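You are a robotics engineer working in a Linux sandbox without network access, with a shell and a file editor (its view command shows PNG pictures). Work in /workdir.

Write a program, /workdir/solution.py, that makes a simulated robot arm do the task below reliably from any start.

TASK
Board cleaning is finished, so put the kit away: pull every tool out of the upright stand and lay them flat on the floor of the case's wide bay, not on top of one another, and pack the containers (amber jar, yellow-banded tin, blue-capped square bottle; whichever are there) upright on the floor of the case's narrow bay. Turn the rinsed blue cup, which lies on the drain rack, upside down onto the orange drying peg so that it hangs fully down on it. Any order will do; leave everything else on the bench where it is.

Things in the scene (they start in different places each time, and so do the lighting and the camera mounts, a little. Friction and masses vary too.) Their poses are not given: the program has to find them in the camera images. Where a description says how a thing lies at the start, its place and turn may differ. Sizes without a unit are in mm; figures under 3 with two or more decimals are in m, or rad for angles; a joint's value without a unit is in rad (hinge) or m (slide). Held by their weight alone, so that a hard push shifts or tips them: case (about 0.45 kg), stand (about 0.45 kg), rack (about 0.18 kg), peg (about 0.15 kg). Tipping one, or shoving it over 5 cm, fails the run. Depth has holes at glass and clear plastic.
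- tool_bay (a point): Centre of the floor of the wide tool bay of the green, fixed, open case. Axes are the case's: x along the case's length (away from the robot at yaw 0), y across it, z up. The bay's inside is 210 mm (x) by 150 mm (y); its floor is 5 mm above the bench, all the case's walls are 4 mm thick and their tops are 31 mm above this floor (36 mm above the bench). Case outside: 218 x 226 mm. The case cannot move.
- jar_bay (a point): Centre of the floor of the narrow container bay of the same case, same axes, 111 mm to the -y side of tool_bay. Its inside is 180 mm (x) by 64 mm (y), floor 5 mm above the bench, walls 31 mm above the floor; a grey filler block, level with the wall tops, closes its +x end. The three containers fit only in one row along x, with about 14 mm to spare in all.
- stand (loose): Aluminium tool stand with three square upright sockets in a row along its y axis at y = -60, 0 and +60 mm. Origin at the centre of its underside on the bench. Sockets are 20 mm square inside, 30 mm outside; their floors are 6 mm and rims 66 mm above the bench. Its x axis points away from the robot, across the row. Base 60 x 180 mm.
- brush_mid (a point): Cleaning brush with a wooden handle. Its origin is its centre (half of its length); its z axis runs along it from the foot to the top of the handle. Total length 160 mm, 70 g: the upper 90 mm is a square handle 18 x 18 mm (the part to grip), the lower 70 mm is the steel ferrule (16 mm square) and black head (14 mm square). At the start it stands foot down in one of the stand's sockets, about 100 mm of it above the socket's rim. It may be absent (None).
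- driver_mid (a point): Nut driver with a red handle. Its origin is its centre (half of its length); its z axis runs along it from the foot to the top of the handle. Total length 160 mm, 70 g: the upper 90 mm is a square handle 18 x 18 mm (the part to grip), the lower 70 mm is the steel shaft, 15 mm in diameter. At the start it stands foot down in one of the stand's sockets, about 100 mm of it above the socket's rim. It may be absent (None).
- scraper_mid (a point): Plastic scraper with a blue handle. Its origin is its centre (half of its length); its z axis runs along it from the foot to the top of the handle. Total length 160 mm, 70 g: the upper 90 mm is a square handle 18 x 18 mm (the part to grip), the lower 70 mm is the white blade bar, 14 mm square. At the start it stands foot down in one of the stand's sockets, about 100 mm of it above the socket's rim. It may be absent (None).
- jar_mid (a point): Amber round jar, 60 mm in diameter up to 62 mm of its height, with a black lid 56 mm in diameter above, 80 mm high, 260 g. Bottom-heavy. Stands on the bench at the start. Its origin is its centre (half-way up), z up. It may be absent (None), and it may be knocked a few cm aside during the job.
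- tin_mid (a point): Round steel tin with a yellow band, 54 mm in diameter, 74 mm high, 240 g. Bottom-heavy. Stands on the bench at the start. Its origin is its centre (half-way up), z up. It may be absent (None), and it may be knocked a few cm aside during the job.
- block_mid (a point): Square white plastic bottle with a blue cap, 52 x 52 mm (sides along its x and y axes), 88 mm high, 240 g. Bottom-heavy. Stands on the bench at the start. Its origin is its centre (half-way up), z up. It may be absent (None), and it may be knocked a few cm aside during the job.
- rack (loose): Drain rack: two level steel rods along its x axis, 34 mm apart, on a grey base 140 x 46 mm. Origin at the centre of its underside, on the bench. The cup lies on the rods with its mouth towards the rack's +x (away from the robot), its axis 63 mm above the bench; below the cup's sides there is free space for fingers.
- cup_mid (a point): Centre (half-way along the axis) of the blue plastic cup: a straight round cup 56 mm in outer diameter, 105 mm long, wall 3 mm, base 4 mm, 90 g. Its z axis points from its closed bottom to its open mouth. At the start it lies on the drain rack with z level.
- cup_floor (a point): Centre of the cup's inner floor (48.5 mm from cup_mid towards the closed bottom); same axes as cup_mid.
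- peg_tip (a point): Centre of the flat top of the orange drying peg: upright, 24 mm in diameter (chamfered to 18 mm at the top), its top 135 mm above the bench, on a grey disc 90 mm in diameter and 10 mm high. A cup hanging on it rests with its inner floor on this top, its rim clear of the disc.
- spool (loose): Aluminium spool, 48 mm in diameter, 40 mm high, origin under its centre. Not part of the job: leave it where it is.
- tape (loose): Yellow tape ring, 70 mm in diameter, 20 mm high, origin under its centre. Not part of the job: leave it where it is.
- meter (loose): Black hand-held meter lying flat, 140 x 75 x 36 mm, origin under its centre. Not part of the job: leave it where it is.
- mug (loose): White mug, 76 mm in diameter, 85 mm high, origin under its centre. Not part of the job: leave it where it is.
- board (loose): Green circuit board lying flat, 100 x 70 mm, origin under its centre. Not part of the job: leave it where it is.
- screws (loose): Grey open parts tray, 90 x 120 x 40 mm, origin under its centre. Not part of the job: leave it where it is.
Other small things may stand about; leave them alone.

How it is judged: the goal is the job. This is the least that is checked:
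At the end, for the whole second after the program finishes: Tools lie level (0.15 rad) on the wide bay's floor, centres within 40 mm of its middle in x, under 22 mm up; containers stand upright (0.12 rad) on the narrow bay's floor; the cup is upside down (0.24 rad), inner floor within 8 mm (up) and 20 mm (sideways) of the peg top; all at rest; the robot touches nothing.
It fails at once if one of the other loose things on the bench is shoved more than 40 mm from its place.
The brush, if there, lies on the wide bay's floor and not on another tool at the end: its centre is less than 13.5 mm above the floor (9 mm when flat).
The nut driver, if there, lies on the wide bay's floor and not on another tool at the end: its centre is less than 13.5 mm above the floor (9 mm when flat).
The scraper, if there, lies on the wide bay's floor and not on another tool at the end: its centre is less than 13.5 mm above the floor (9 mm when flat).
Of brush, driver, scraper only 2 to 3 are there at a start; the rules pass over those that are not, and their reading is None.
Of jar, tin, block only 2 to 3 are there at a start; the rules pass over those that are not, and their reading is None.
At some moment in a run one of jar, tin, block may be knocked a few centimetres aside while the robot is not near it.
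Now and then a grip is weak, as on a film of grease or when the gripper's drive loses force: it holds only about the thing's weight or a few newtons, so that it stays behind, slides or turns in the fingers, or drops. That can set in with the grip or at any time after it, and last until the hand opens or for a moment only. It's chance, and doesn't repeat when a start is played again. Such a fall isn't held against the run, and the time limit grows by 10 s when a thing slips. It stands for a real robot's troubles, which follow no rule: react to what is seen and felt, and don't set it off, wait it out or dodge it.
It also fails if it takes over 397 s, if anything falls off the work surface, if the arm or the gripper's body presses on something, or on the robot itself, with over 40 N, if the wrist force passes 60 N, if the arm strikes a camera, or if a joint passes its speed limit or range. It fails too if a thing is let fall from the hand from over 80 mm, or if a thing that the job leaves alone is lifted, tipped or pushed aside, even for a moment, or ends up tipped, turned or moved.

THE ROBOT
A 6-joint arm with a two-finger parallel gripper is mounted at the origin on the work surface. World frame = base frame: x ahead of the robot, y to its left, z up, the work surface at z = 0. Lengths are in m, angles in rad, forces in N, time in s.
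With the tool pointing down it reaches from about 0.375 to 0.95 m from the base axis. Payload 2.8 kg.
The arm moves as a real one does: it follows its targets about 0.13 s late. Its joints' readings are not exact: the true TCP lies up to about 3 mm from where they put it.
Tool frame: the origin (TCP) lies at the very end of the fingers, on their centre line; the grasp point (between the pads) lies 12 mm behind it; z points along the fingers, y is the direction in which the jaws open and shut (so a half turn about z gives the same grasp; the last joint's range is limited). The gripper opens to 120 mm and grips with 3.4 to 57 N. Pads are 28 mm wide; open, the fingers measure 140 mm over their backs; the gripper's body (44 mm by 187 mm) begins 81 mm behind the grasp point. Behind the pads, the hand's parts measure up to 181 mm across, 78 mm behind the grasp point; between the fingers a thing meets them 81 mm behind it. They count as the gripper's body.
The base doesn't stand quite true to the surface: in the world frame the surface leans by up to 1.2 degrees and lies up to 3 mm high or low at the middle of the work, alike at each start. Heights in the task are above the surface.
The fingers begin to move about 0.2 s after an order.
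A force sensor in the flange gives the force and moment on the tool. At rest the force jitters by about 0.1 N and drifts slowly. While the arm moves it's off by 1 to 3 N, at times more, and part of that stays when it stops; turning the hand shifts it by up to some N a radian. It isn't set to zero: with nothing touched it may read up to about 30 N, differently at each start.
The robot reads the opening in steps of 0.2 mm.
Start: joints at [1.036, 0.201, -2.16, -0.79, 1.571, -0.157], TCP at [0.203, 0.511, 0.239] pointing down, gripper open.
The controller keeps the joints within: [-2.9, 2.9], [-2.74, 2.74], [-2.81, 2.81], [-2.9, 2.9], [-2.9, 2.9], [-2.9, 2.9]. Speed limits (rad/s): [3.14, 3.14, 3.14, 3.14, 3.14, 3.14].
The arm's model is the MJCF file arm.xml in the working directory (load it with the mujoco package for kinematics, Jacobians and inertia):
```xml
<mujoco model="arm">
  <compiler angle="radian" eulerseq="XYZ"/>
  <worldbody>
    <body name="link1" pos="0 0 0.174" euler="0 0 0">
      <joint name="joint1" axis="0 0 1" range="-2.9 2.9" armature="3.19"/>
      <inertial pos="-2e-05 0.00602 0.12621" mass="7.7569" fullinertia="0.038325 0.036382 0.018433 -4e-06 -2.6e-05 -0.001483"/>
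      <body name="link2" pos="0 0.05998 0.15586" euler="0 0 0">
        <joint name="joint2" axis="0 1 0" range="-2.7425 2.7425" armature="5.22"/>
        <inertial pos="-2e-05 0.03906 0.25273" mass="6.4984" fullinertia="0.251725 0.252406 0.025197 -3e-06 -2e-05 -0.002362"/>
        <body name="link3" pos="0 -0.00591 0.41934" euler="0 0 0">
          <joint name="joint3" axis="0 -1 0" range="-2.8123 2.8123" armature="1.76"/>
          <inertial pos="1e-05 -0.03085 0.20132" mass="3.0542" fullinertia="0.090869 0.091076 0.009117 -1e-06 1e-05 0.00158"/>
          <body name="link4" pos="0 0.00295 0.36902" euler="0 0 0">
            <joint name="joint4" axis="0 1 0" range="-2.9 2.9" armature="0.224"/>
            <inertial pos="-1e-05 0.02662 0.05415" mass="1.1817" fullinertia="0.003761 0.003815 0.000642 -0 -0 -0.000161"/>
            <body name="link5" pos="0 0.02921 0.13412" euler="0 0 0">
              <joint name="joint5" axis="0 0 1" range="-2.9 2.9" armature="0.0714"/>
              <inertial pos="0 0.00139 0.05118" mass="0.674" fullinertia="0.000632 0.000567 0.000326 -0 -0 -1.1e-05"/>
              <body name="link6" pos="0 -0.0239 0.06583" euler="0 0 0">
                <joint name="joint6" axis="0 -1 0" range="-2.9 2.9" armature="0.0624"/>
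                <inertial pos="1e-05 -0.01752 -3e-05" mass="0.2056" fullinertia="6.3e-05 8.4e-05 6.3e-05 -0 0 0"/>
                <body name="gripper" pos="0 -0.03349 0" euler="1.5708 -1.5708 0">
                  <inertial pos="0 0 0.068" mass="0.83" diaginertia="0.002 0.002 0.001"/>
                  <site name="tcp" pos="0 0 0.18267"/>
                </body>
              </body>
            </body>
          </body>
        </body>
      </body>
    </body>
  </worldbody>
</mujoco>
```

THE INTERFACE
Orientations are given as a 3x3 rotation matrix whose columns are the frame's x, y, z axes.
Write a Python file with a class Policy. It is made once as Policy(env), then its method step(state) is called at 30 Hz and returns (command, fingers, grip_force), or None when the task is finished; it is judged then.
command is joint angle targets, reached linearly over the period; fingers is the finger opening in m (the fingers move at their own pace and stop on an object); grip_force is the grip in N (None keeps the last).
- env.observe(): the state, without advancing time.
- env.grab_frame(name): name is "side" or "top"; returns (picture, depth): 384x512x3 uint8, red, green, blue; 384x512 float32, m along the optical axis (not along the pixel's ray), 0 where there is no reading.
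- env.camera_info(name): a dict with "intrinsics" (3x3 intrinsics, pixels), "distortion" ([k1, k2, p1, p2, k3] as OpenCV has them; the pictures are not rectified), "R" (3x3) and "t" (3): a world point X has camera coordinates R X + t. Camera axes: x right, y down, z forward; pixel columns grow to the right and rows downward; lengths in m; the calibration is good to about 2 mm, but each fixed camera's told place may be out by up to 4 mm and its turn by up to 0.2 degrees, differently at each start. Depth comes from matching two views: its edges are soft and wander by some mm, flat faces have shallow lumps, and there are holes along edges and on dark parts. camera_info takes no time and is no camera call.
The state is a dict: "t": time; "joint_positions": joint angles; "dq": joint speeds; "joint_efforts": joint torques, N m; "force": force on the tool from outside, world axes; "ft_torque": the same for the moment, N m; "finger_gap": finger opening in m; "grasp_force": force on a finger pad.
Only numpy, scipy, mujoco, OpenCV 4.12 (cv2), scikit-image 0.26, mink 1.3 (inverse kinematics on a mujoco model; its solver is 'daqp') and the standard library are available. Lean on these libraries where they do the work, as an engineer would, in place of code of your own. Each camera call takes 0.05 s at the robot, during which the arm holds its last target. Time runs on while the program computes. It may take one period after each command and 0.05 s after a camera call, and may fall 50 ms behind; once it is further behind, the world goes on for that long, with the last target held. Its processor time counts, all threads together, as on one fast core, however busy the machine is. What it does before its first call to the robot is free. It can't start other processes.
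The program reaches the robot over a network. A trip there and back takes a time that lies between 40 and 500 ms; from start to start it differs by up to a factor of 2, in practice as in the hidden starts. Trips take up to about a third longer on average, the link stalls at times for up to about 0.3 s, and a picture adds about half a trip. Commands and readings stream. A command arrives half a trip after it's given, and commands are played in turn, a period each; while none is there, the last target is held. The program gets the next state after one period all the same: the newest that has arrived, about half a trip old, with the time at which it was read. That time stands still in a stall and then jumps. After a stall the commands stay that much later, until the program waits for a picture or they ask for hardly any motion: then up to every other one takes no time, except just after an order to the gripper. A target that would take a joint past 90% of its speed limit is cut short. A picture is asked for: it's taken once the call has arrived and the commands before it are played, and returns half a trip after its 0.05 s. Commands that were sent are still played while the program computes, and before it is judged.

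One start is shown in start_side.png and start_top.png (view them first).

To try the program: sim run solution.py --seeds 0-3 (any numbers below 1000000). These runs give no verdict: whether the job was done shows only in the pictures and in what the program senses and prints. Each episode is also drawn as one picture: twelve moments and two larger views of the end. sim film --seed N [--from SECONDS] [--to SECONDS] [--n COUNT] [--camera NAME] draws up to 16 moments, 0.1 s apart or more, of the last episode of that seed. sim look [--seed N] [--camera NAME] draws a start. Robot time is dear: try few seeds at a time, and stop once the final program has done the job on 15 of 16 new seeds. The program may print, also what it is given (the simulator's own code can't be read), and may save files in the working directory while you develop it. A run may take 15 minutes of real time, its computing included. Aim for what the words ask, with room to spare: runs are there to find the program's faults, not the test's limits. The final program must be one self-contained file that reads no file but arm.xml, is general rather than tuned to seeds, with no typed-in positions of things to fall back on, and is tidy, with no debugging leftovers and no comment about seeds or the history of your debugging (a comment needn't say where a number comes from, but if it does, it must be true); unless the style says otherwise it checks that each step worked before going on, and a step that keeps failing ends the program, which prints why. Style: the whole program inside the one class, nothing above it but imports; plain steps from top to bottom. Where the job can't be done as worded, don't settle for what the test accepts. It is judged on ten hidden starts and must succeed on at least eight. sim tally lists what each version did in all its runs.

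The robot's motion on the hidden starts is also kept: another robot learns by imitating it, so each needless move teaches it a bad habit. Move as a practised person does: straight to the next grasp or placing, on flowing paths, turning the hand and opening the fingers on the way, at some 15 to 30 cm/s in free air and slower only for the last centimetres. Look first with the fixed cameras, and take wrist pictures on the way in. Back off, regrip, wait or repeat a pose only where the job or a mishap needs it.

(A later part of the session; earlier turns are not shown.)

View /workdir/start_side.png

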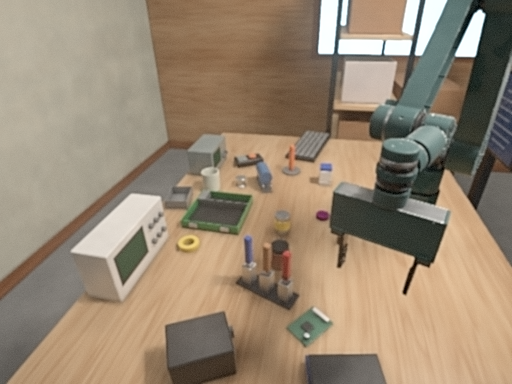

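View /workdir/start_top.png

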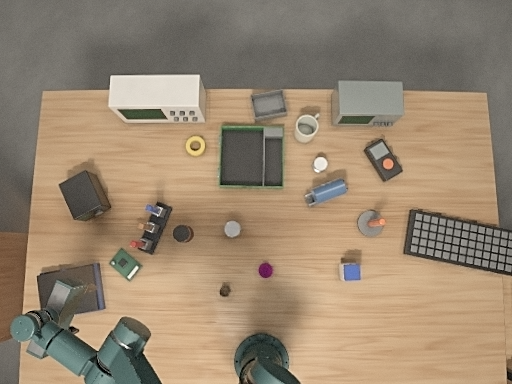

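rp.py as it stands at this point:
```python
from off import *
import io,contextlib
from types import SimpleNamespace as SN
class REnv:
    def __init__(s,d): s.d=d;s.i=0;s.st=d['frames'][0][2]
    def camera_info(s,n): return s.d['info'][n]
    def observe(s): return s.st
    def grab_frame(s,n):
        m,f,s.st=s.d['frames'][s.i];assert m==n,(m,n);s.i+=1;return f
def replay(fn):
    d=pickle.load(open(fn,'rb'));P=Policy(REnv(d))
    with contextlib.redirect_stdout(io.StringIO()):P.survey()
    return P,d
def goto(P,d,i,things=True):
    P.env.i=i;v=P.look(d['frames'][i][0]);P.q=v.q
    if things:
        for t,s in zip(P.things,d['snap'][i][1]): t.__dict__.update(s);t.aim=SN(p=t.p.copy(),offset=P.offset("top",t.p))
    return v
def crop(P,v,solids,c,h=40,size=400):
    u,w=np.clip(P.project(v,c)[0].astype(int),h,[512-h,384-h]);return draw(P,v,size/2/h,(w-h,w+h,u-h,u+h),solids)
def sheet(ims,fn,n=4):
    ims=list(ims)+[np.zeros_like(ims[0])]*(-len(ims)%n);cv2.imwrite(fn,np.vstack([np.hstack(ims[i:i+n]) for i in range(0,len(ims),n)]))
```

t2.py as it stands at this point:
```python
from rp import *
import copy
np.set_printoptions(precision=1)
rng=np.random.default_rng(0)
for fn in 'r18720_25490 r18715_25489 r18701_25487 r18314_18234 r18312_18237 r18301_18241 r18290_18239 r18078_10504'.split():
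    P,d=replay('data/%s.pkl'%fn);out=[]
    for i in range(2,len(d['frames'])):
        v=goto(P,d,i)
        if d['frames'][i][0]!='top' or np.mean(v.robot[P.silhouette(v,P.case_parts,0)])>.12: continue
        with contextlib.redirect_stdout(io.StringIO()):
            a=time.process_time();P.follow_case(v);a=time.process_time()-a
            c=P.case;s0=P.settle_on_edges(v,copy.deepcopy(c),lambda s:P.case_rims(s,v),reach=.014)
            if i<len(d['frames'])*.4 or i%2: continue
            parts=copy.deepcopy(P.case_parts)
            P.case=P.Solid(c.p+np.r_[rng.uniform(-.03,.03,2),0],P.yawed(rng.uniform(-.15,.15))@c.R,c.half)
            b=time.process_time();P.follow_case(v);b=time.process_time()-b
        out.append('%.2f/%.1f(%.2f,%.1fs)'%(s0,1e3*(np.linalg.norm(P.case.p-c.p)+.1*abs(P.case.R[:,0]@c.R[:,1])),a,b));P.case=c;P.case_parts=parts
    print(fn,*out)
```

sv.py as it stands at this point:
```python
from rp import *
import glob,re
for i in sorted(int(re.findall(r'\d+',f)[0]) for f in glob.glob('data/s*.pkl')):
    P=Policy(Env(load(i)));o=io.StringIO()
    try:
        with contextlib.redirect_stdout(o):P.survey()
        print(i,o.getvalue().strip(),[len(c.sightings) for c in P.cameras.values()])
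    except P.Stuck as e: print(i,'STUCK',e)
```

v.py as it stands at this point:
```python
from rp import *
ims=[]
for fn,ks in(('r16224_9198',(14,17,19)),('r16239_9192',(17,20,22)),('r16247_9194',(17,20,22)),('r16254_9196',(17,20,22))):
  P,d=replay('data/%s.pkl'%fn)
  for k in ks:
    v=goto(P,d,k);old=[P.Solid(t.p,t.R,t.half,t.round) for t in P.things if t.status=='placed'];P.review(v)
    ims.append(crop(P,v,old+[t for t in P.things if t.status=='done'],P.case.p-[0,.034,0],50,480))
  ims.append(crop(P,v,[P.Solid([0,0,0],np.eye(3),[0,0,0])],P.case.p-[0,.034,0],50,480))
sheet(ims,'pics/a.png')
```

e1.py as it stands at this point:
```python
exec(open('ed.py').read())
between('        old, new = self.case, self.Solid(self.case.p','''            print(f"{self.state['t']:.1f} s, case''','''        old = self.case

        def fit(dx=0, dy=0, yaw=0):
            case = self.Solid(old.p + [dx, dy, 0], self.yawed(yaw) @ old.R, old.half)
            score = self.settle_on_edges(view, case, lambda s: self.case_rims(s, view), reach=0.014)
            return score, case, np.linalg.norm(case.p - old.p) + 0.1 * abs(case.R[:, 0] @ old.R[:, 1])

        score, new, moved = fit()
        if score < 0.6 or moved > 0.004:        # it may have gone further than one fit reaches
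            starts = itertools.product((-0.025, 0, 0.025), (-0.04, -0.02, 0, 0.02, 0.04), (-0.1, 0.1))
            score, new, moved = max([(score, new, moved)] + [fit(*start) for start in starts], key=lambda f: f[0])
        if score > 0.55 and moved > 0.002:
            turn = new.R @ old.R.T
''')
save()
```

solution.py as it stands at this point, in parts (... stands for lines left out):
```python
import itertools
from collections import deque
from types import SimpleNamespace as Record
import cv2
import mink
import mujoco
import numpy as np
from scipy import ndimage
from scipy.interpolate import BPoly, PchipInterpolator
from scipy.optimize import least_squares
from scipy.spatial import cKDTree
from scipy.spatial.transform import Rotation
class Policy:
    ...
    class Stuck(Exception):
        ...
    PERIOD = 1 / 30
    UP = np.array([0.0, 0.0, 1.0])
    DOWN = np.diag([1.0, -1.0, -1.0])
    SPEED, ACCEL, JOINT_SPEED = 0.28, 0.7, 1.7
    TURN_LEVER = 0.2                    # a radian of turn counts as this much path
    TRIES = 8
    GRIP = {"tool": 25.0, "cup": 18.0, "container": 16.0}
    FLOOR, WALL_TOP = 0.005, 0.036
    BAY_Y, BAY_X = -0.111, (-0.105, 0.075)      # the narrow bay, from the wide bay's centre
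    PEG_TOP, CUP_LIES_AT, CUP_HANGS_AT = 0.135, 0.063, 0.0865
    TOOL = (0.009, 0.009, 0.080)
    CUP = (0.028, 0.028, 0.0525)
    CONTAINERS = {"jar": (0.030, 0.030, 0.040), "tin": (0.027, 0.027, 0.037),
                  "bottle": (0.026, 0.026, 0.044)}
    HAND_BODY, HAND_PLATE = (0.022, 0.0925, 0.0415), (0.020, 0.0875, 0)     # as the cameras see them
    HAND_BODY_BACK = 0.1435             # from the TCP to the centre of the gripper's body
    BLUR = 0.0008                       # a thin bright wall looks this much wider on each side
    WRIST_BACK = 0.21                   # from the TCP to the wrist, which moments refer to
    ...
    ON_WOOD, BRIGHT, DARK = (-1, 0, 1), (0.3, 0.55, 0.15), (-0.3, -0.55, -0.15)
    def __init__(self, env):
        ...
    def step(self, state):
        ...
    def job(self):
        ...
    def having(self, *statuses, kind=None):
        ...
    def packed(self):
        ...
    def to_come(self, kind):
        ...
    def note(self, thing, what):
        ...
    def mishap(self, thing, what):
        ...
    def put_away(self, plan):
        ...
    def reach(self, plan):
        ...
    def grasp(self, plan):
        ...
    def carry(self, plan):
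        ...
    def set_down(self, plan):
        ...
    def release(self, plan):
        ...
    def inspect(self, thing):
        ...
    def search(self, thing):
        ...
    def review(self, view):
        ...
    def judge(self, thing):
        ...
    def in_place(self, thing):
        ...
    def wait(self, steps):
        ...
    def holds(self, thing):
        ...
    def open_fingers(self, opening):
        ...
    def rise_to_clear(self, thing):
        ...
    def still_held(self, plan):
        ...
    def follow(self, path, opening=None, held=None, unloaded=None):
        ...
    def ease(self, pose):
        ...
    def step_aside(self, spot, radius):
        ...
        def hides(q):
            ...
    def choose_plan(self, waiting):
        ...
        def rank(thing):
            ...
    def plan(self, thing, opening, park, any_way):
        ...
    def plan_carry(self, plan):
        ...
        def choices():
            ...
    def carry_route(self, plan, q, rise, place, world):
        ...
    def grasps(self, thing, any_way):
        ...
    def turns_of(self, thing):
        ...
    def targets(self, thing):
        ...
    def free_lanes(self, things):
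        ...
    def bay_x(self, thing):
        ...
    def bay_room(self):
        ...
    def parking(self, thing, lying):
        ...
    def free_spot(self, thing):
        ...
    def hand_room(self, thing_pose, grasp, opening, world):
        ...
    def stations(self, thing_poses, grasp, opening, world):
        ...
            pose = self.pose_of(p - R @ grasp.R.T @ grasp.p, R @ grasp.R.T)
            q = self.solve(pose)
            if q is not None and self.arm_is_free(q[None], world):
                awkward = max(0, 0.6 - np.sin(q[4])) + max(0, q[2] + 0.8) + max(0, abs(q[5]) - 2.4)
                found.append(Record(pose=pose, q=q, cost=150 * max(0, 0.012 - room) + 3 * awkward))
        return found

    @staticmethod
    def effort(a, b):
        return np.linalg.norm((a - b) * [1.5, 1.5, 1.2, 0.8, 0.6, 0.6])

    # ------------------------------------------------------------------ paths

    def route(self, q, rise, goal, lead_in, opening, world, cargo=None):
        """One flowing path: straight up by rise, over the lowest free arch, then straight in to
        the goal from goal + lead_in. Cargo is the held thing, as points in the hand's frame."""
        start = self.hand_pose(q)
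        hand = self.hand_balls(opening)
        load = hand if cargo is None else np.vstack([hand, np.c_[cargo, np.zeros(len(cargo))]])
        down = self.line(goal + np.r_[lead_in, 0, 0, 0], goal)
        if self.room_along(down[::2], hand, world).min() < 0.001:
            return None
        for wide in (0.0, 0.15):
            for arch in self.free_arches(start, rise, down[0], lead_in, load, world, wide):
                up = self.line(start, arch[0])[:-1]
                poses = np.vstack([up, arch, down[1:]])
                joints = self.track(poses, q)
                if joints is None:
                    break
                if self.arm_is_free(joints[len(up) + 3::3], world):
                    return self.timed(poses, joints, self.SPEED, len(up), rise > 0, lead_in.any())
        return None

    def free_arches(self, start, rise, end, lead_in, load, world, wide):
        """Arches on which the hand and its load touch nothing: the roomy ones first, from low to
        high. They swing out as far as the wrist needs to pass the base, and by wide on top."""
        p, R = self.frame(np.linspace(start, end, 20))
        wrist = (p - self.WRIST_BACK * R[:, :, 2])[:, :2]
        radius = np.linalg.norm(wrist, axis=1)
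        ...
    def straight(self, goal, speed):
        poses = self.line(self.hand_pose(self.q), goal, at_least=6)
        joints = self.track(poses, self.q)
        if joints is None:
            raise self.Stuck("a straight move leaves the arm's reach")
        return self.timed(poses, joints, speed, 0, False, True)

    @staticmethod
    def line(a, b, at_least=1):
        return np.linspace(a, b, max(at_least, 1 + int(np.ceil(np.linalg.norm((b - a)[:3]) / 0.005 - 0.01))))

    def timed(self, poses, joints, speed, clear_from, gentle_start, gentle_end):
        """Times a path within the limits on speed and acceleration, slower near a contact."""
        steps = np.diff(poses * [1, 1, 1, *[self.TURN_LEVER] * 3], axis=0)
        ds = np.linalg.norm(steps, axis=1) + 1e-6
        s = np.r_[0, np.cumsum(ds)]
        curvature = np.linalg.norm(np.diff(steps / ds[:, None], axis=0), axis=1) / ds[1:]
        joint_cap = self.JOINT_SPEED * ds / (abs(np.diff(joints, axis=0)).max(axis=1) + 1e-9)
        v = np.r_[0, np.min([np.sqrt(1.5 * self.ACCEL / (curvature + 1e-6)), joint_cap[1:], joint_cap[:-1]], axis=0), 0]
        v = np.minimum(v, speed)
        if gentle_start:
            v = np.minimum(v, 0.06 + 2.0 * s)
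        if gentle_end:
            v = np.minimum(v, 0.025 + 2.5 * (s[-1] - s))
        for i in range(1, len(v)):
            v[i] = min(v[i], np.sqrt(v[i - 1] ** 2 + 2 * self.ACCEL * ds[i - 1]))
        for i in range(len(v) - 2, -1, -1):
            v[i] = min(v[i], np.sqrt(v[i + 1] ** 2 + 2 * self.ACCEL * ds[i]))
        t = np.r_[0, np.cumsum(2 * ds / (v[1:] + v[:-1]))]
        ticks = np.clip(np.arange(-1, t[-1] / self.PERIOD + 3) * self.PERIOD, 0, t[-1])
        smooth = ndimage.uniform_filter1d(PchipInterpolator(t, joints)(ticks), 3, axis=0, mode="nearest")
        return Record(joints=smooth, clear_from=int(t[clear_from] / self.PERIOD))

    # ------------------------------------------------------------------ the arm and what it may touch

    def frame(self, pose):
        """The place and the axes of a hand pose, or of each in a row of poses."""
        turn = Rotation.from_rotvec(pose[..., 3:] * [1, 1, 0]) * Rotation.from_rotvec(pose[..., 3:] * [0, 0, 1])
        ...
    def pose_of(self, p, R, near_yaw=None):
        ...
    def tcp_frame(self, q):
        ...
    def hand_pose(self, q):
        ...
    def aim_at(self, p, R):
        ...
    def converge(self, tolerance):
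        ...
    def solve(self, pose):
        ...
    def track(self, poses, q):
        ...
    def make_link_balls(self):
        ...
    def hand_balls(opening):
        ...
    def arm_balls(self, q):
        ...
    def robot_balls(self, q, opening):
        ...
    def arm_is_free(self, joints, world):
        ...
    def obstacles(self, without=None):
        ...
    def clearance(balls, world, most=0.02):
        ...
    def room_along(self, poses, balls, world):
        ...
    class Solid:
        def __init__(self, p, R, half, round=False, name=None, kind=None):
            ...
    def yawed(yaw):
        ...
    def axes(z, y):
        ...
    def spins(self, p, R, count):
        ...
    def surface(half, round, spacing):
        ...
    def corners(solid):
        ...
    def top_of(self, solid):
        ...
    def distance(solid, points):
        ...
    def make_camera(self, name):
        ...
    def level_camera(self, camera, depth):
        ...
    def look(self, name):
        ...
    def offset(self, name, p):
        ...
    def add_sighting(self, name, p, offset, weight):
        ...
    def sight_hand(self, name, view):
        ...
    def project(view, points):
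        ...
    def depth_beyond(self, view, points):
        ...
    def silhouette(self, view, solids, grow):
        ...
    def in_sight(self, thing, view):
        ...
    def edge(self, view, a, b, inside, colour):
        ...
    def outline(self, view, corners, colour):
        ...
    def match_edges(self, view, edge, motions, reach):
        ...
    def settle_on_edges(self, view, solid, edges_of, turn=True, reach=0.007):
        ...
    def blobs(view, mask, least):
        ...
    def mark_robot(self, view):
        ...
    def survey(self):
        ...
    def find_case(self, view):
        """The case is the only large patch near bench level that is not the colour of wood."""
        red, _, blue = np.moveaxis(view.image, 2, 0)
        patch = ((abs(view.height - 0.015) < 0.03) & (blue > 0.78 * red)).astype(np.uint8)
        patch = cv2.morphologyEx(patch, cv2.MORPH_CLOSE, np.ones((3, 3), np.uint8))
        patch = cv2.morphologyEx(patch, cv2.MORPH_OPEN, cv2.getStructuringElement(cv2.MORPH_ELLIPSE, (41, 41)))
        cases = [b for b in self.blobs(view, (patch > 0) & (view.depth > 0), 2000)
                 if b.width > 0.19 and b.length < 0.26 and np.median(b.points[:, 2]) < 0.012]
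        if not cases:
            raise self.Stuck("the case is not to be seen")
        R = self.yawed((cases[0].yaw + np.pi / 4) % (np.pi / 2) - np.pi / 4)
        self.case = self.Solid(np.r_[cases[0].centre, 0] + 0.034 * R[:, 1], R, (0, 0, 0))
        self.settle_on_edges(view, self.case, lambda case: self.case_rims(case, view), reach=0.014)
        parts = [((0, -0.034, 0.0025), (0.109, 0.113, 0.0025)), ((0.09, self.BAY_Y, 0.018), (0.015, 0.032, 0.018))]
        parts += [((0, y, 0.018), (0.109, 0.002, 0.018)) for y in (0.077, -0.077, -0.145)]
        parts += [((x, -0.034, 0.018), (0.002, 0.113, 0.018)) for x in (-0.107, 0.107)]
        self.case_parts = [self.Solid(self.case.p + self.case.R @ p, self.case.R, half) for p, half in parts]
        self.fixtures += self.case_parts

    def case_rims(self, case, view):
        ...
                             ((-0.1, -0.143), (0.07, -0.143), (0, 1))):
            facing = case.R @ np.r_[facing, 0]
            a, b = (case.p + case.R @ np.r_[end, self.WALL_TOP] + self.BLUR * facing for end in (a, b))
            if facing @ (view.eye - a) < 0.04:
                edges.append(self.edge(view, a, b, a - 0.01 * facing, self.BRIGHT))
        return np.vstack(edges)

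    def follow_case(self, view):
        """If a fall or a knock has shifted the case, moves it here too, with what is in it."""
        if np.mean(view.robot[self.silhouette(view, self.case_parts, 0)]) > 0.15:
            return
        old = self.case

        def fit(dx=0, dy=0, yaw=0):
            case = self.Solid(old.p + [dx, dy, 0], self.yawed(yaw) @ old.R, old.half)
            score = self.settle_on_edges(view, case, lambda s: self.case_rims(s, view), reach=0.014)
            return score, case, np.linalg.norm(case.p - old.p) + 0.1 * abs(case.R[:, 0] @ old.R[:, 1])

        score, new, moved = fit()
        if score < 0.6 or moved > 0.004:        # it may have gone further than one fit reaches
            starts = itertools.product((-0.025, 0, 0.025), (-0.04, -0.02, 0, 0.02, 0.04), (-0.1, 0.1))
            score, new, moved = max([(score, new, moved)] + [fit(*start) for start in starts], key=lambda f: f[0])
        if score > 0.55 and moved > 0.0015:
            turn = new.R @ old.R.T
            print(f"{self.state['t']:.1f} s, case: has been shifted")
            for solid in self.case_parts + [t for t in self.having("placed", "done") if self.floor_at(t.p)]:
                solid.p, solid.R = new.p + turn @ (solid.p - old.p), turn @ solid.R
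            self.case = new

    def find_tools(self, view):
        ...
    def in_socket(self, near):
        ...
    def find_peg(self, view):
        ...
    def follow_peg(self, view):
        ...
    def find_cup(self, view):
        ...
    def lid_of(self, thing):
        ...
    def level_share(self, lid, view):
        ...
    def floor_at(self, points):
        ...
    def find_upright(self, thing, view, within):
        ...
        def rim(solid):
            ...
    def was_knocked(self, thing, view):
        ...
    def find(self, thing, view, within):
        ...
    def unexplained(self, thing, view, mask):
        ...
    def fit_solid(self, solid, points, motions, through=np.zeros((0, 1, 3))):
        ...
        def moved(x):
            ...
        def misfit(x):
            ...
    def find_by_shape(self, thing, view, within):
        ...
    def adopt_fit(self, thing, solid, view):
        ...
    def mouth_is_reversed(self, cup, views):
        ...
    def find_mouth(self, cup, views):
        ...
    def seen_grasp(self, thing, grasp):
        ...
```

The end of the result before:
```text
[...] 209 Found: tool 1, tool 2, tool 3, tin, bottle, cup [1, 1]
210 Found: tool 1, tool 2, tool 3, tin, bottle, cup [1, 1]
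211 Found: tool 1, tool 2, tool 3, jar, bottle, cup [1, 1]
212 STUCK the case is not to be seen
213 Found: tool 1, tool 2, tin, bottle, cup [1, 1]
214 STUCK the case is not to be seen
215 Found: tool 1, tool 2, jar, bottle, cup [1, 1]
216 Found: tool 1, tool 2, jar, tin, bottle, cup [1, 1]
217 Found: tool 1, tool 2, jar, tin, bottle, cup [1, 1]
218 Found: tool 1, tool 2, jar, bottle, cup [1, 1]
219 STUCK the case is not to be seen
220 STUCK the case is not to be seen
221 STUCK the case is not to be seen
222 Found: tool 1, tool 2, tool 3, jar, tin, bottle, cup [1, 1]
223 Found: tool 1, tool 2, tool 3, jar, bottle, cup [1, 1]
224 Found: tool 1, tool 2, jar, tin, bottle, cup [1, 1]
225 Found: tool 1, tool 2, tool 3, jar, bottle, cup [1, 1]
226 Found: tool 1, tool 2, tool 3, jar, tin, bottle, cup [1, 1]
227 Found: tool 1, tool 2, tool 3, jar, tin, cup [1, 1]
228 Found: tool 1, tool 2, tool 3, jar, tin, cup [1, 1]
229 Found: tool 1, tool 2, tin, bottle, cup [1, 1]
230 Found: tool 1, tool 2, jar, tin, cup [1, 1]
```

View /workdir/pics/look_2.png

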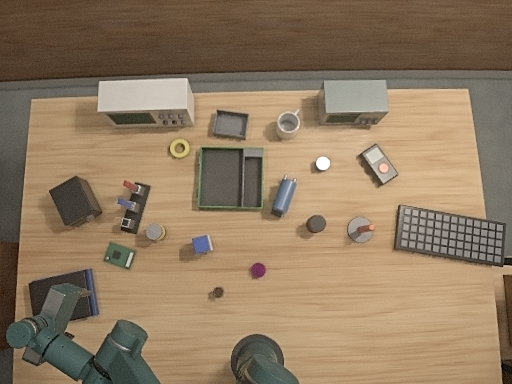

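```bash
cd /workdir && export OMP_NUM_THREADS=1 && cat > t2.py <<'E'
from rp import *
import glob,re
np.set_printoptions(precision=2)
ims=[]
for i in sorted(int(re.findall(r'\d+',f)[0]) for f in glob.glob('data/s*.pkl')):
    P=Policy(Env(load(i)));view=P.look('top')
    red, _, blue = np.moveaxis(view.image, 2, 0)
    p0 = ((abs(view.height - 0.015) < 0.03) & (blue > 0.78 * red)).astype(np.uint8)
    patch = cv2.morphologyEx(p0, cv2.MORPH_CLOSE, np.ones((3, 3), np.uint8))
    patch = cv2.morphologyEx(patch, cv2.MORPH_OPEN, cv2.getStructuringElement(cv2.MORPH_ELLIPSE, (41, 41)))
    bl=P.blobs(view, (patch > 0) & (view.depth > 0), 2000)
    wood=np.median(view.image[(abs(view.height)<.003)&(view.depth>0)],axis=0)
    print(i,wood,'%.2f'%(wood[2]/wood[0]),[('%.3f %.3f %.3f'%(b.width,b.length,np.median(b.points[:,2])),b.colour,round(b.colour[2]/b.colour[0],2)) for b in bl if b.length<.4])
    if i in(102,212,214,219,220,221):
        ims+= [cv2.resize(x[90:260,150:340],None,fx=2,fy=2) for x in (view.image.astype('uint8')[...,::-1],np.dstack([p0*255,patch*255,(view.depth==0)*255]).astype('uint8'))]
sheet(ims,'pics/a.png')
E
python t2.py
```

View /workdir/pics/a.png

```text
0 [186. 151. 119.] 0.64 [('0.222 0.232 0.005', array([84., 81., 76.], dtype=float32), np.float32(0.9)), ('0.146 0.397 0.024', array([109., 108., 104.], dtype=float32), np.float32(0.95))]
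1 [198. 166. 126.] 0.64 [('0.220 0.231 0.005', array([78., 77., 71.], dtype=float32), np.float32(0.91)), ('0.142 0.338 0.024', array([104., 104., 100.], dtype=float32), np.float32(0.96))]
2 [171. 140. 106.] 0.62 [('0.211 0.217 0.005', array([58., 56., 52.], dtype=float32), np.float32(0.9))]
3 [186. 155. 119.] 0.64 [('0.206 0.219 0.005', array([74., 73., 68.], dtype=float32), np.float32(0.92)), ('0.145 0.383 0.024', array([107., 104., 102.], dtype=float32), np.float32(0.95))]
4 [193. 158. 121.] 0.63 [('0.220 0.221 0.005', array([89., 87., 81.], dtype=float32), np.float32(0.91)), ('0.151 0.390 0.023', array([121. , 117.5, 115. ], dtype=float32), np.float32(0.95))]
5 [164. 140. 108.] 0.66 [('0.219 0.229 0.005', array([65., 64., 60.], dtype=float32), np.float32(0.92)), ('0.144 0.373 0.023', array([93., 93., 89.], dtype=float32), np.float32(0.96))]
6 [177. 146. 113.] 0.64 [('0.206 0.216 0.005', array([76., 71., 63.], dtype=float32), np.float32(0.83)), ('0.142 0.340 0.024', array([111., 108., 103.], dtype=float32), np.float32(0.93))]
7 [188. 154. 118.] 0.63 [('0.226 0.232 0.005', array([90., 87., 83.], dtype=float32), np.float32(0.92)), ('0.149 0.373 0.024', array([101., 100.,  97.], dtype=float32), np.float32(0.96))]
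8 [181. 148. 115.] 0.64 [('0.223 0.226 0.005', array([72., 71., 66.], dtype=float32), np.float32(0.92)), ('0.144 0.395 0.023', array([116., 115., 112.], dtype=float32), np.float32(0.97))]
9 [190. 152. 116.] 0.61 [('0.216 0.228 0.005', array([77., 74., 67.], dtype=float32), np.float32(0.87))]
10 [172. 141. 107.] 0.62 [('0.196 0.206 0.005', array([70., 64., 58.], dtype=float32), np.float32(0.83))]
11 [207. 167. 127.] 0.61 [('0.218 0.221 0.005', array([83., 81., 75.], dtype=float32), np.float32(0.9)), ('0.150 0.311 0.024', array([120., 118., 114.], dtype=float32), np.float32(0.95))]
102 [185. 154. 118.] 0.64 []
200 [188. 163. 129.] 0.69 [('0.225 0.234 0.006', array([76., 75., 71.], dtype=float32), np.float32(0.93)), ('0.147 0.390 0.024', array([124., 121., 120.], dtype=float32), np.float32(0.97))]
201 [178. 146. 111.] 0.62 [('0.215 0.219 0.005', array([75., 72., 66.], dtype=float32), np.float32(0.88)), ('0.145 0.388 0.023', array([115., 111., 107.], dtype=float32), np.float32(0.93))]
202 [167. 143. 108.] 0.65 [('0.219 0.231 0.005', array([73., 71., 66.], dtype=float32), np.float32(0.9)), ('0.143 0.323 0.024', array([108., 103., 102.], dtype=float32), np.float32(0.94))]
203 [176. 149. 113.] 0.64 [('0.223 0.224 0.005', array([84., 82., 77.], dtype=float32), np.float32(0.92)), ('0.147 0.392 0.023', array([112., 109., 106.], dtype=float32), np.float32(0.95))]
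204 [167. 140. 108.] 0.65 [('0.212 0.221 0.005', array([71., 68., 64.], dtype=float32), np.float32(0.9)), ('0.148 0.399 0.024', array([94., 91., 88.], dtype=float32), np.float32(0.94))]
205 [183. 148. 113.] 0.62 [('0.213 0.222 0.005', array([74., 70., 64.], dtype=float32), np.float32(0.86))]
206 [177. 152. 119.] 0.67 [('0.222 0.227 0.005', array([85., 81., 73.], dtype=float32), np.float32(0.86)), ('0.149 0.320 0.024', array([113., 109., 105.], dtype=float32), np.float32(0.93))]
207 [181. 154. 117.] 0.65 [('0.230 0.231 0.005', array([103., 101.,  95.], dtype=float32), np.float32(0.92)), ('0.146 0.383 0.023', array([123., 121., 119.], dtype=float32), np.float32(0.97))]
208 [181. 155. 120.] 0.66 [('0.222 0.235 0.005', array([77., 76., 73.], dtype=float32), np.float32(0.95)), ('0.150 0.390 0.024', array([113., 111., 109.], dtype=float32), np.float32(0.96))]
209 [184. 150. 117.] 0.64 [('0.206 0.220 0.005', array([102.,  96.,  88.], dtype=float32), np.float32(0.86)), ('0.149 0.349 0.023', array([103.,  99.,  94.], dtype=float32), np.float32(0.91))]
210 [182. 151. 117.] 0.64 [('0.230 0.230 0.005', array([98., 95., 89.], dtype=float32), np.float32(0.91)), ('0.147 0.389 0.023', array([118., 115., 112.], dtype=float32), np.float32(0.95))]
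211 [177. 148. 111.] 0.63 [('0.221 0.222 0.005', array([61., 59., 54.], dtype=float32), np.float32(0.89))]
212 [186. 152. 119.] 0.64 [('0.174 0.183 0.004', array([89., 83., 76.], dtype=float32), np.float32(0.85)), ('0.144 0.358 0.024', array([106., 105., 101.], dtype=float32), np.float32(0.95))]
213 [178. 151. 118.] 0.66 [('0.229 0.230 0.005', array([111., 107., 100.], dtype=float32), np.float32(0.9)), ('0.149 0.397 0.024', array([108., 103., 101.], dtype=float32), np.float32(0.94))]
214 [174. 143. 108.] 0.62 [('0.153 0.370 0.023', array([139., 132., 123.], dtype=float32), np.float32(0.88))]
215 [174. 144. 108.] 0.62 [('0.211 0.220 0.005', array([70., 68., 62.], dtype=float32), np.float32(0.89))]
216 [163. 136. 102.] 0.63 [('0.218 0.225 0.005', array([65., 63., 57.], dtype=float32), np.float32(0.88))]
217 [183. 149. 115.] 0.63 [('0.218 0.221 0.005', array([85., 81., 75.], dtype=float32), np.float32(0.88)), ('0.147 0.373 0.023', array([120., 115., 107.], dtype=float32), np.float32(0.89))]
218 [174. 143. 109.] 0.63 [('0.211 0.229 0.006', array([63., 61., 58.], dtype=float32), np.float32(0.92))]
219 [183. 156. 118.] 0.64 [('0.149 0.383 0.024', array([131. , 126. , 121.5], dtype=float32), np.float32(0.93))]
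220 [185. 156. 119.] 0.64 [('0.152 0.383 0.024', array([142., 135., 125.], dtype=float32), np.float32(0.88))]
221 [177. 150. 111.] 0.63 []
222 [173. 143. 110.] 0.64 [('0.198 0.218 0.005', array([94., 88., 80.], dtype=float32), np.float32(0.85)), ('0.149 0.374 0.023', array([106., 100.,  97.], dtype=float32), np.float32(0.92))]
223 [168. 142. 111.] 0.66 [('0.220 0.231 0.005', array([80., 78., 73.], dtype=float32), np.float32(0.91))]
224 [174. 145. 109.] 0.63 [('0.196 0.211 0.005', array([88., 82., 73.], dtype=float32), np.float32(0.83))]
225 [181. 150. 118.] 0.65 [('0.229 0.234 0.006', array([105., 103.,  97.], dtype=float32), np.float32(0.92)), ('0.145 0.343 0.024', array([104., 101.,  99.], dtype=float32), np.float32(0.95))]
226 [182. 154. 122.] 0.67 [('0.207 0.223 0.005', array([85.5, 82. , 74. ], dtype=float32), np.float32(0.87)), ('0.154 0.384 0.024', array([129., 128., 124.], dtype=float32), np.float32(0.96))]
227 [166. 136. 105.] 0.63 [('0.209 0.214 0.005', array([88., 84., 77.], dtype=float32), np.float32(0.88)), ('0.144 0.380 0.024', array([99., 96., 92.], dtype=float32), np.float32(0.93))]
228 [170. 143. 110.] 0.65 [('0.208 0.211 0.005', array([79., 74., 67.], dtype=float32), np.float32(0.85)), ('0.152 0.366 0.024', array([130., 125., 119.], dtype=float32), np.float32(0.92))]
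229 [186. 154. 115.] 0.62 [('0.203 0.204 0.005', array([90., 84., 75.], dtype=float32), np.float32(0.83)), ('0.144 0.313 0.024', array([99., 96., 91.], dtype=float32), np.float32(0.92))]
230 [174. 143. 111.] 0.64 [('0.211 0.225 0.005', array([67., 64., 60.], dtype=float32), np.float32(0.9)), ('0.163 0.389 0.024', array([146., 142., 135.], dtype=float32), np.float32(0.92))]
```

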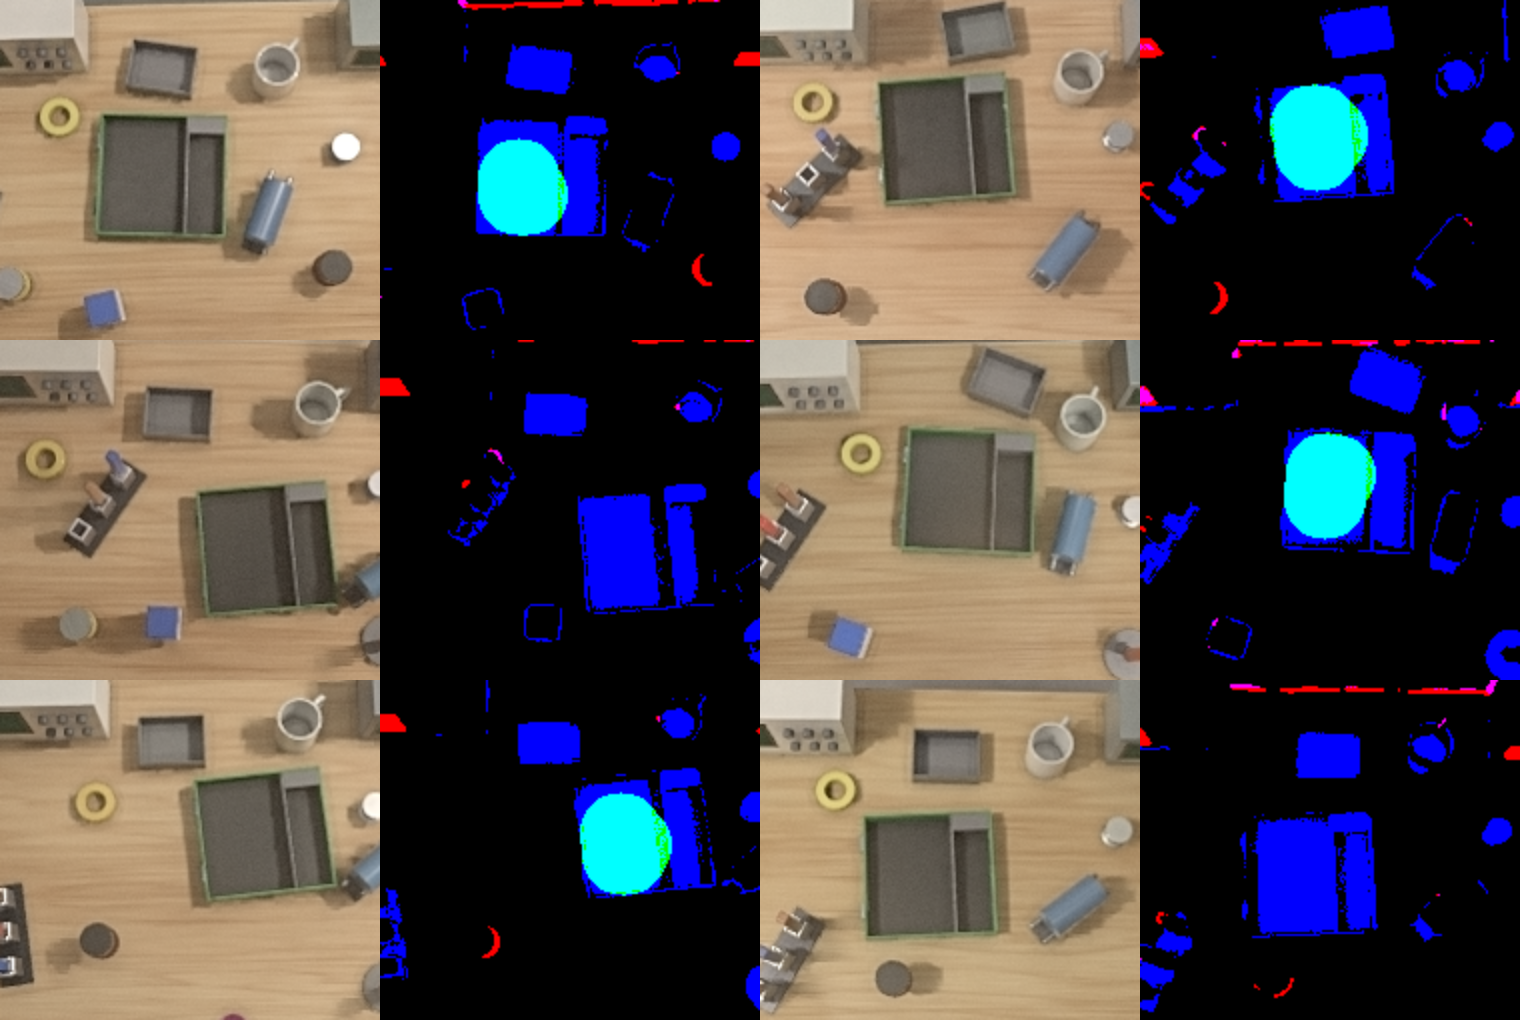

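```bash
cd /workdir && export OMP_NUM_THREADS=1 && cat > e1.py <<'E'
exec(open('ed.py').read())
between('''        """The case is the only large patch''','''        patch = cv2.morphologyEx(patch, cv2.MORPH_OPEN''','''        """The case is the only large square patch that is low but is not bare wood."""
        red, green, blue = np.moveaxis(view.image, 2, 0)
        wood = (blue < 0.76 * red) & (green < 0.93 * red) & (view.height < 0.015)
        patch = ((abs(view.height - 0.015) < 0.03) & ~wood).astype(np.uint8)
        patch = cv2.morphologyEx(patch, cv2.MORPH_CLOSE, np.ones((5, 5), np.uint8))
''')
rep('b.width > 0.19 and b.length < 0.26 and','b.width > 0.18 and b.length < 0.28 and')
rep('''        self.case = self.Solid(np.r_[cases[0].centre, 0] + 0.034 * R[:, 1], R, (0, 0, 0))
        self.settle_on_edges(view, self.case, lambda case: self.case_rims(case, view), reach=0.014)
''','''        self.case = self.fit_case(view, self.Solid(np.r_[cases[0].centre, 0] + 0.034 * R[:, 1], R, (0, 0, 0)), 0.01)
        if self.case is None:
            raise self.Stuck("the case's walls are not to be made out")
''')
between('    def follow_case(self','''            print(f"{self.state['t']:.1f} s, case''','''    @staticmethod
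    def apart(a, b):
        """How far two poses of the case differ, at its walls."""
        return np.linalg.norm(a.p - b.p) + 0.1 * abs(a.R[:, 0] @ b.R[:, 1])

    def fit_case(self, view, guess, trusted):
        """The case's pose by its rims, or None. A fit that is poor, or further than trusted from the
        guess, may have caught the wrong edges and is compared with fits begun all round."""
        def fit(dx=0, dy=0, yaw=0):
            case = self.Solid(guess.p + [dx, dy, 0], self.yawed(yaw) @ guess.R, guess.half)
            return self.settle_on_edges(view, case, lambda s: self.case_rims(s, view), reach=0.014), case

        score, case = fit()
        if score < 0.6 or self.apart(case, guess) > trusted:
            starts = itertools.product((-0.025, 0, 0.025), (-0.04, -0.02, 0, 0.02, 0.04), (-0.1, 0.1))
            score, case = max([(score, case)] + [fit(*start) for start in starts], key=lambda f: f[0])
        return case if score > 0.5 else None

    def follow_case(self, view):
        """If a fall or a knock has shifted the case, moves it here too, with what is in it."""
        if np.mean(view.robot[self.silhouette(view, self.case_parts, 0)]) > 0.15:
            return
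        old, new = self.case, self.fit_case(view, self.case, 0.004)
        if new is not None and self.apart(new, old) > 0.0015:
            turn = new.R @ old.R.T
''')
save()
E
python e1.py; cat > sv.py <<'E'
from rp import *
import glob,re
np.set_printoptions(precision=1)
ims=[];ids=sorted(int(re.findall(r'\d+',f)[0]) for f in glob.glob('data/s*.pkl'))
for i in ids:
    if len(sys.argv)>1 and not int(sys.argv[1])<=i: continue
    P=Policy(Env(load(i)));o=io.StringIO();log=[];so=P.settle_on_edges
    def se(view,solid,*a,**k):
        p=solid.p.copy();R=solid.R;r=so(view,solid,*a,**k);log.append('%.2f/%.0f'%(r,1e3*(np.linalg.norm(solid.p-p)+.05*np.linalg.norm(solid.R-R)/1.41)));return r
    P.settle_on_edges=se
    try:
        with contextlib.redirect_stdout(o):P.survey()
        print(i,''.join(t.name[:2] if t.kind!='tool' else 'T' for t in P.things),*log[:12],'|',*[(c.sightings[0,3:6]*1e3) for c in P.cameras.values()])
    except P.Stuck as e: print(i,'STUCK',e);continue
    if i>99:
        im=np.ascontiguousarray(draw(P,P.look('top'),2,(100,290,100,410)));cv2.putText(im,str(i),(5,20),0,.7,(255,255,255),2);ims.append(im)
for j in range(0,len(ims),12): sheet(ims[j:j+12],'pics/v%d.png'%(j//12),3)
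E
python sv.py
```

```text
0 TTjabocu 0.84/8 0.43/10 0.78/2 0.55/6 0.57/2 0.70/2 0.57/3 | [ 6.1  3.8 -1.2] [-0.3 -2.4 -2.4]
1 TTjatibocu 0.82/7 0.41/6 0.75/8 0.51/3 0.58/1 0.49/2 0.75/5 0.56/1 | [-0.9  5.2  1.2] [ 2.5 -1.6  1.5]
2 TTTjabocu 0.82/9 0.67/2 0.48/4 0.55/3 0.78/9 0.53/1 | [5.4 0.7 1.4] [5.3 2.8 1.5]
3 TTTjatibocu 0.89/5 0.80/2 0.49/1 0.57/3 0.54/1 0.77/2 0.54/5 | [ 2.5 -1.5  1.1] [0.4 0.5 2.2]
4 TTTtibocu 0.83/7 0.77/2 0.50/0 0.55/2 0.75/3 0.56/2 | [ 0.9  0.7 -2.8] [ 1.3 -1.3 -2.9]
5 TTtibocu 0.85/6 0.69/8 0.44/6 0.44/5 0.72/2 0.69/5 0.56/3 | [3.  1.2 0.1] [ 0.9 -1.7  1.6]
6 TTTjatibocu 0.76/8 0.75/2 0.44/6 0.60/4 0.50/5 0.74/7 0.52/3 | [-0.8 -1.7  0. ] [1.  2.9 2.1]
7 TTTjatibocu 0.84/7 0.78/2 0.54/6 0.55/4 0.67/1 0.55/8 0.54/6 | [-1.6 -2.1 -1.5] [ 0.8  0.9 -1.5]
8 TTTjabocu 0.81/6 0.69/3 0.53/2 0.61/4 0.65/5 0.49/4 | [ 3.5 -1.3  2.5] [-0.3 -4.6  2.7]
9 TTTtibocu 0.86/8 0.77/2 0.51/1 0.89/2 0.66/6 0.55/1 | [7.8 2.2 0.3] [1.5 1.  0.1]
10 TTTtibocu 0.71/5 0.73/1 0.45/4 0.54/4 0.63/5 0.53/1 | [ 4.3 -1.4  2.4] [1.6 3.6 1. ]
11 TTTjabocu 0.84/5 0.72/2 0.55/5 0.61/2 0.75/1 0.54/4 | [-3.2 -1.   1.5] [ 4.4 -2.1  2.8]
102 TTjatibocu 0.78/6 0.37/6 0.75/5 0.49/3 0.55/1 0.52/3 0.66/5 0.54/4 | [3.5 2.4 2.6] [ 1.5 -6.8  4.5]
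200 TTTtibocu 0.79/5 0.74/1 0.47/3 0.48/3 0.72/1 0.54/3 | [-3.2 -0.9 -1.2] [ 1.4  4.3 -0. ]
201 TTjatibocu 0.79/6 0.67/2 0.51/5 0.61/3 0.52/1 0.70/16 0.51/2 | [3.1 0.6 1.6] [4.4 2.8 2.3]
202 TTTtibocu 0.83/7 0.74/1 0.46/5 0.54/2 0.57/4 0.56/3 | [ 0.4  1.  -3.1] [ 1.3  2.8 -5.2]
203 TTjatibocu 0.83/3 0.73/1 0.34/4 0.49/5 0.58/2 0.40/2 0.70/7 0.54/5 | [-1.7  4.9  0.1] [-1.5 -0.3 -0.2]
204 TTTjaticu 0.81/2 0.77/3 0.45/3 0.53/4 0.57/2 0.48/8 | [ 3.1 -2.5 -1.3] [ 0.5 -0.8  0.8]
205 TTjatibocu 0.78/8 0.69/2 0.52/2 0.62/3 0.60/3 0.74/8 0.51/9 | [1.4 2.8 0.2] [ 0.5  1.1 -0.4]
206 TTjatibocu 0.79/9 0.63/4 0.35/2 0.42/3 0.51/0 0.54/1 0.68/7 0.49/1 | [ 0.7  3.2 -6.7] [-0.8 -0.8 -6.6]
207 TTTjatibocu 0.82/8 0.75/3 0.52/5 0.52/4 0.76/1 0.66/3 0.55/3 | [-3.1 -0.8  3.6] [2.2 1.3 5.3]
208 TTTjatibocu 0.83/8 0.80/2 0.51/3 0.61/2 0.62/1 0.64/15 0.51/1 | [ 1.6 -0.1 -1.7] [ 5.2  0.3 -2.5]
209 TTTtibocu 0.77/6 0.74/1 0.48/5 0.85/3 0.61/5 0.50/9 | [ 2.2 -4.3 -1.5] [ 1.4  0.8 -0.5]
210 TTTtibocu 0.72/7 0.79/2 0.48/3 0.49/4 0.62/5 0.58/6 | [ 0.6 -4.6 -4.2] [ 0.9  2.2 -4.8]
211 TTTjabocu 0.85/7 0.75/4 0.51/2 0.68/4 0.70/2 0.53/3 | [-2.8 -1.1 -3.2] [-0.6  0.2 -2.4]
212 TTjabocu 0.81/7 0.57/4 0.49/5 0.55/3 0.70/11 0.53/4 | [ 2.8 -0.6 -1.4] [ 1.1 -2.5  0. ]
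213 TTtibocu 0.71/8 0.25/20 0.38/30 0.33/20 0.56/30 0.51/11 0.57/21 0.16/15 0.25/29 0.21/14 0.14/13 0.26/9 | [-4.5  3.7 -0.2] [-3.1 -4.1  0.7]
214 TTjatibocu 0.77/5 0.42/11 0.74/2 0.45/1 0.53/3 0.47/2 0.57/7 0.50/4 | [-1.5 -0.8 -0.2] [2.2 2.4 1.9]
215 TTjabocu 0.84/6 0.29/13 0.56/1 0.48/1 0.53/1 0.68/2 0.52/1 | [ 1.5  2.8 -2.7] [ 5.3  2.4 -3.7]
216 TTjatibocu 0.86/7 0.54/7 0.32/13 0.48/4 0.57/3 0.72/3 0.75/1 0.52/2 | [-0.5  1.8  0.5] [-0.6 -1.5 -0.5]
217 TTjatibocu 0.78/7 0.70/5 0.45/14 0.42/3 0.57/3 0.67/2 0.68/5 0.48/4 | [ 0.3  4.  -2.6] [-0.8 -2.3 -0.2]
218 TTjabocu 0.82/7 0.35/2 0.63/2 0.47/4 0.60/2 0.77/4 0.52/3 | [ 1.7 -0.3  0.2] [-4.2  3.1 -0.5]
219 TTtibocu 0.75/8 0.36/5 0.73/2 0.48/1 0.52/1 0.68/7 0.53/4 | [-0.2  0.3 -0.6] [ 1.8  1.3 -0.3]
220 TTTjabocu 0.76/6 0.75/2 0.43/1 0.61/2 0.70/5 0.50/3 | [1.5 2.8 1.1] [-0.  -3.1  3. ]
221 STUCK fewer than two containers are to be seen
222 TTTjatibocu 0.79/8 0.32/16 0.29/10 0.32/21 0.29/11 0.59/19 0.55/12 0.51/31 0.20/15 0.21/21 0.28/20 0.29/22 | [-1.1 -1.3 -4.2] [ 1.5  2.5 -7. ]
223 TTTjabocu 0.82/4 0.61/2 0.47/3 0.54/0 0.64/8 0.55/3 | [1.4 4.9 1.1] [0.7 1.1 0.7]
224 TTjatibocu 0.79/6 0.77/1 0.43/2 0.48/3 0.54/4 0.47/3 0.54/6 0.48/4 | [ 1.1  2.1 -1.8] [-5.8 -0.8 -1.4]
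225 TTTjabocu 0.76/6 0.74/1 0.51/2 0.59/2 0.78/9 0.56/4 | [ 4.3  1.8 -1.6] [ 1.6 -2.5 -1.6]
226 TTTjatibocu 0.81/6 0.73/3 0.50/2 0.63/2 0.66/1 0.65/3 0.54/3 | [ 3.8 -2.1 -0.3] [-2.8  1.5  2.2]
227 TTTjaticu 0.76/6 0.73/3 0.48/4 0.55/2 0.63/1 0.48/2 | [-1.3  0.6  1.2] [-3.5 -2.2  2.7]
228 TTTjaticu 0.81/2 0.68/1 0.44/2 0.53/4 0.46/1 0.54/5 | [ 1.6 -0.1  3.5] [-1.9 -0.7  4.5]
229 TTtibocu 0.82/6 0.66/3 0.48/2 0.75/4 0.62/6 0.56/4 | [0.7 1.8 2.3] [ 0.7 -1.1  1.5]
230 TTjaticu 0.80/3 0.66/7 0.35/6 0.50/4 0.62/3 0.43/3 0.55/5 | [3.8 1.1 4.4] [-3.2 -0.3  6.5]
```

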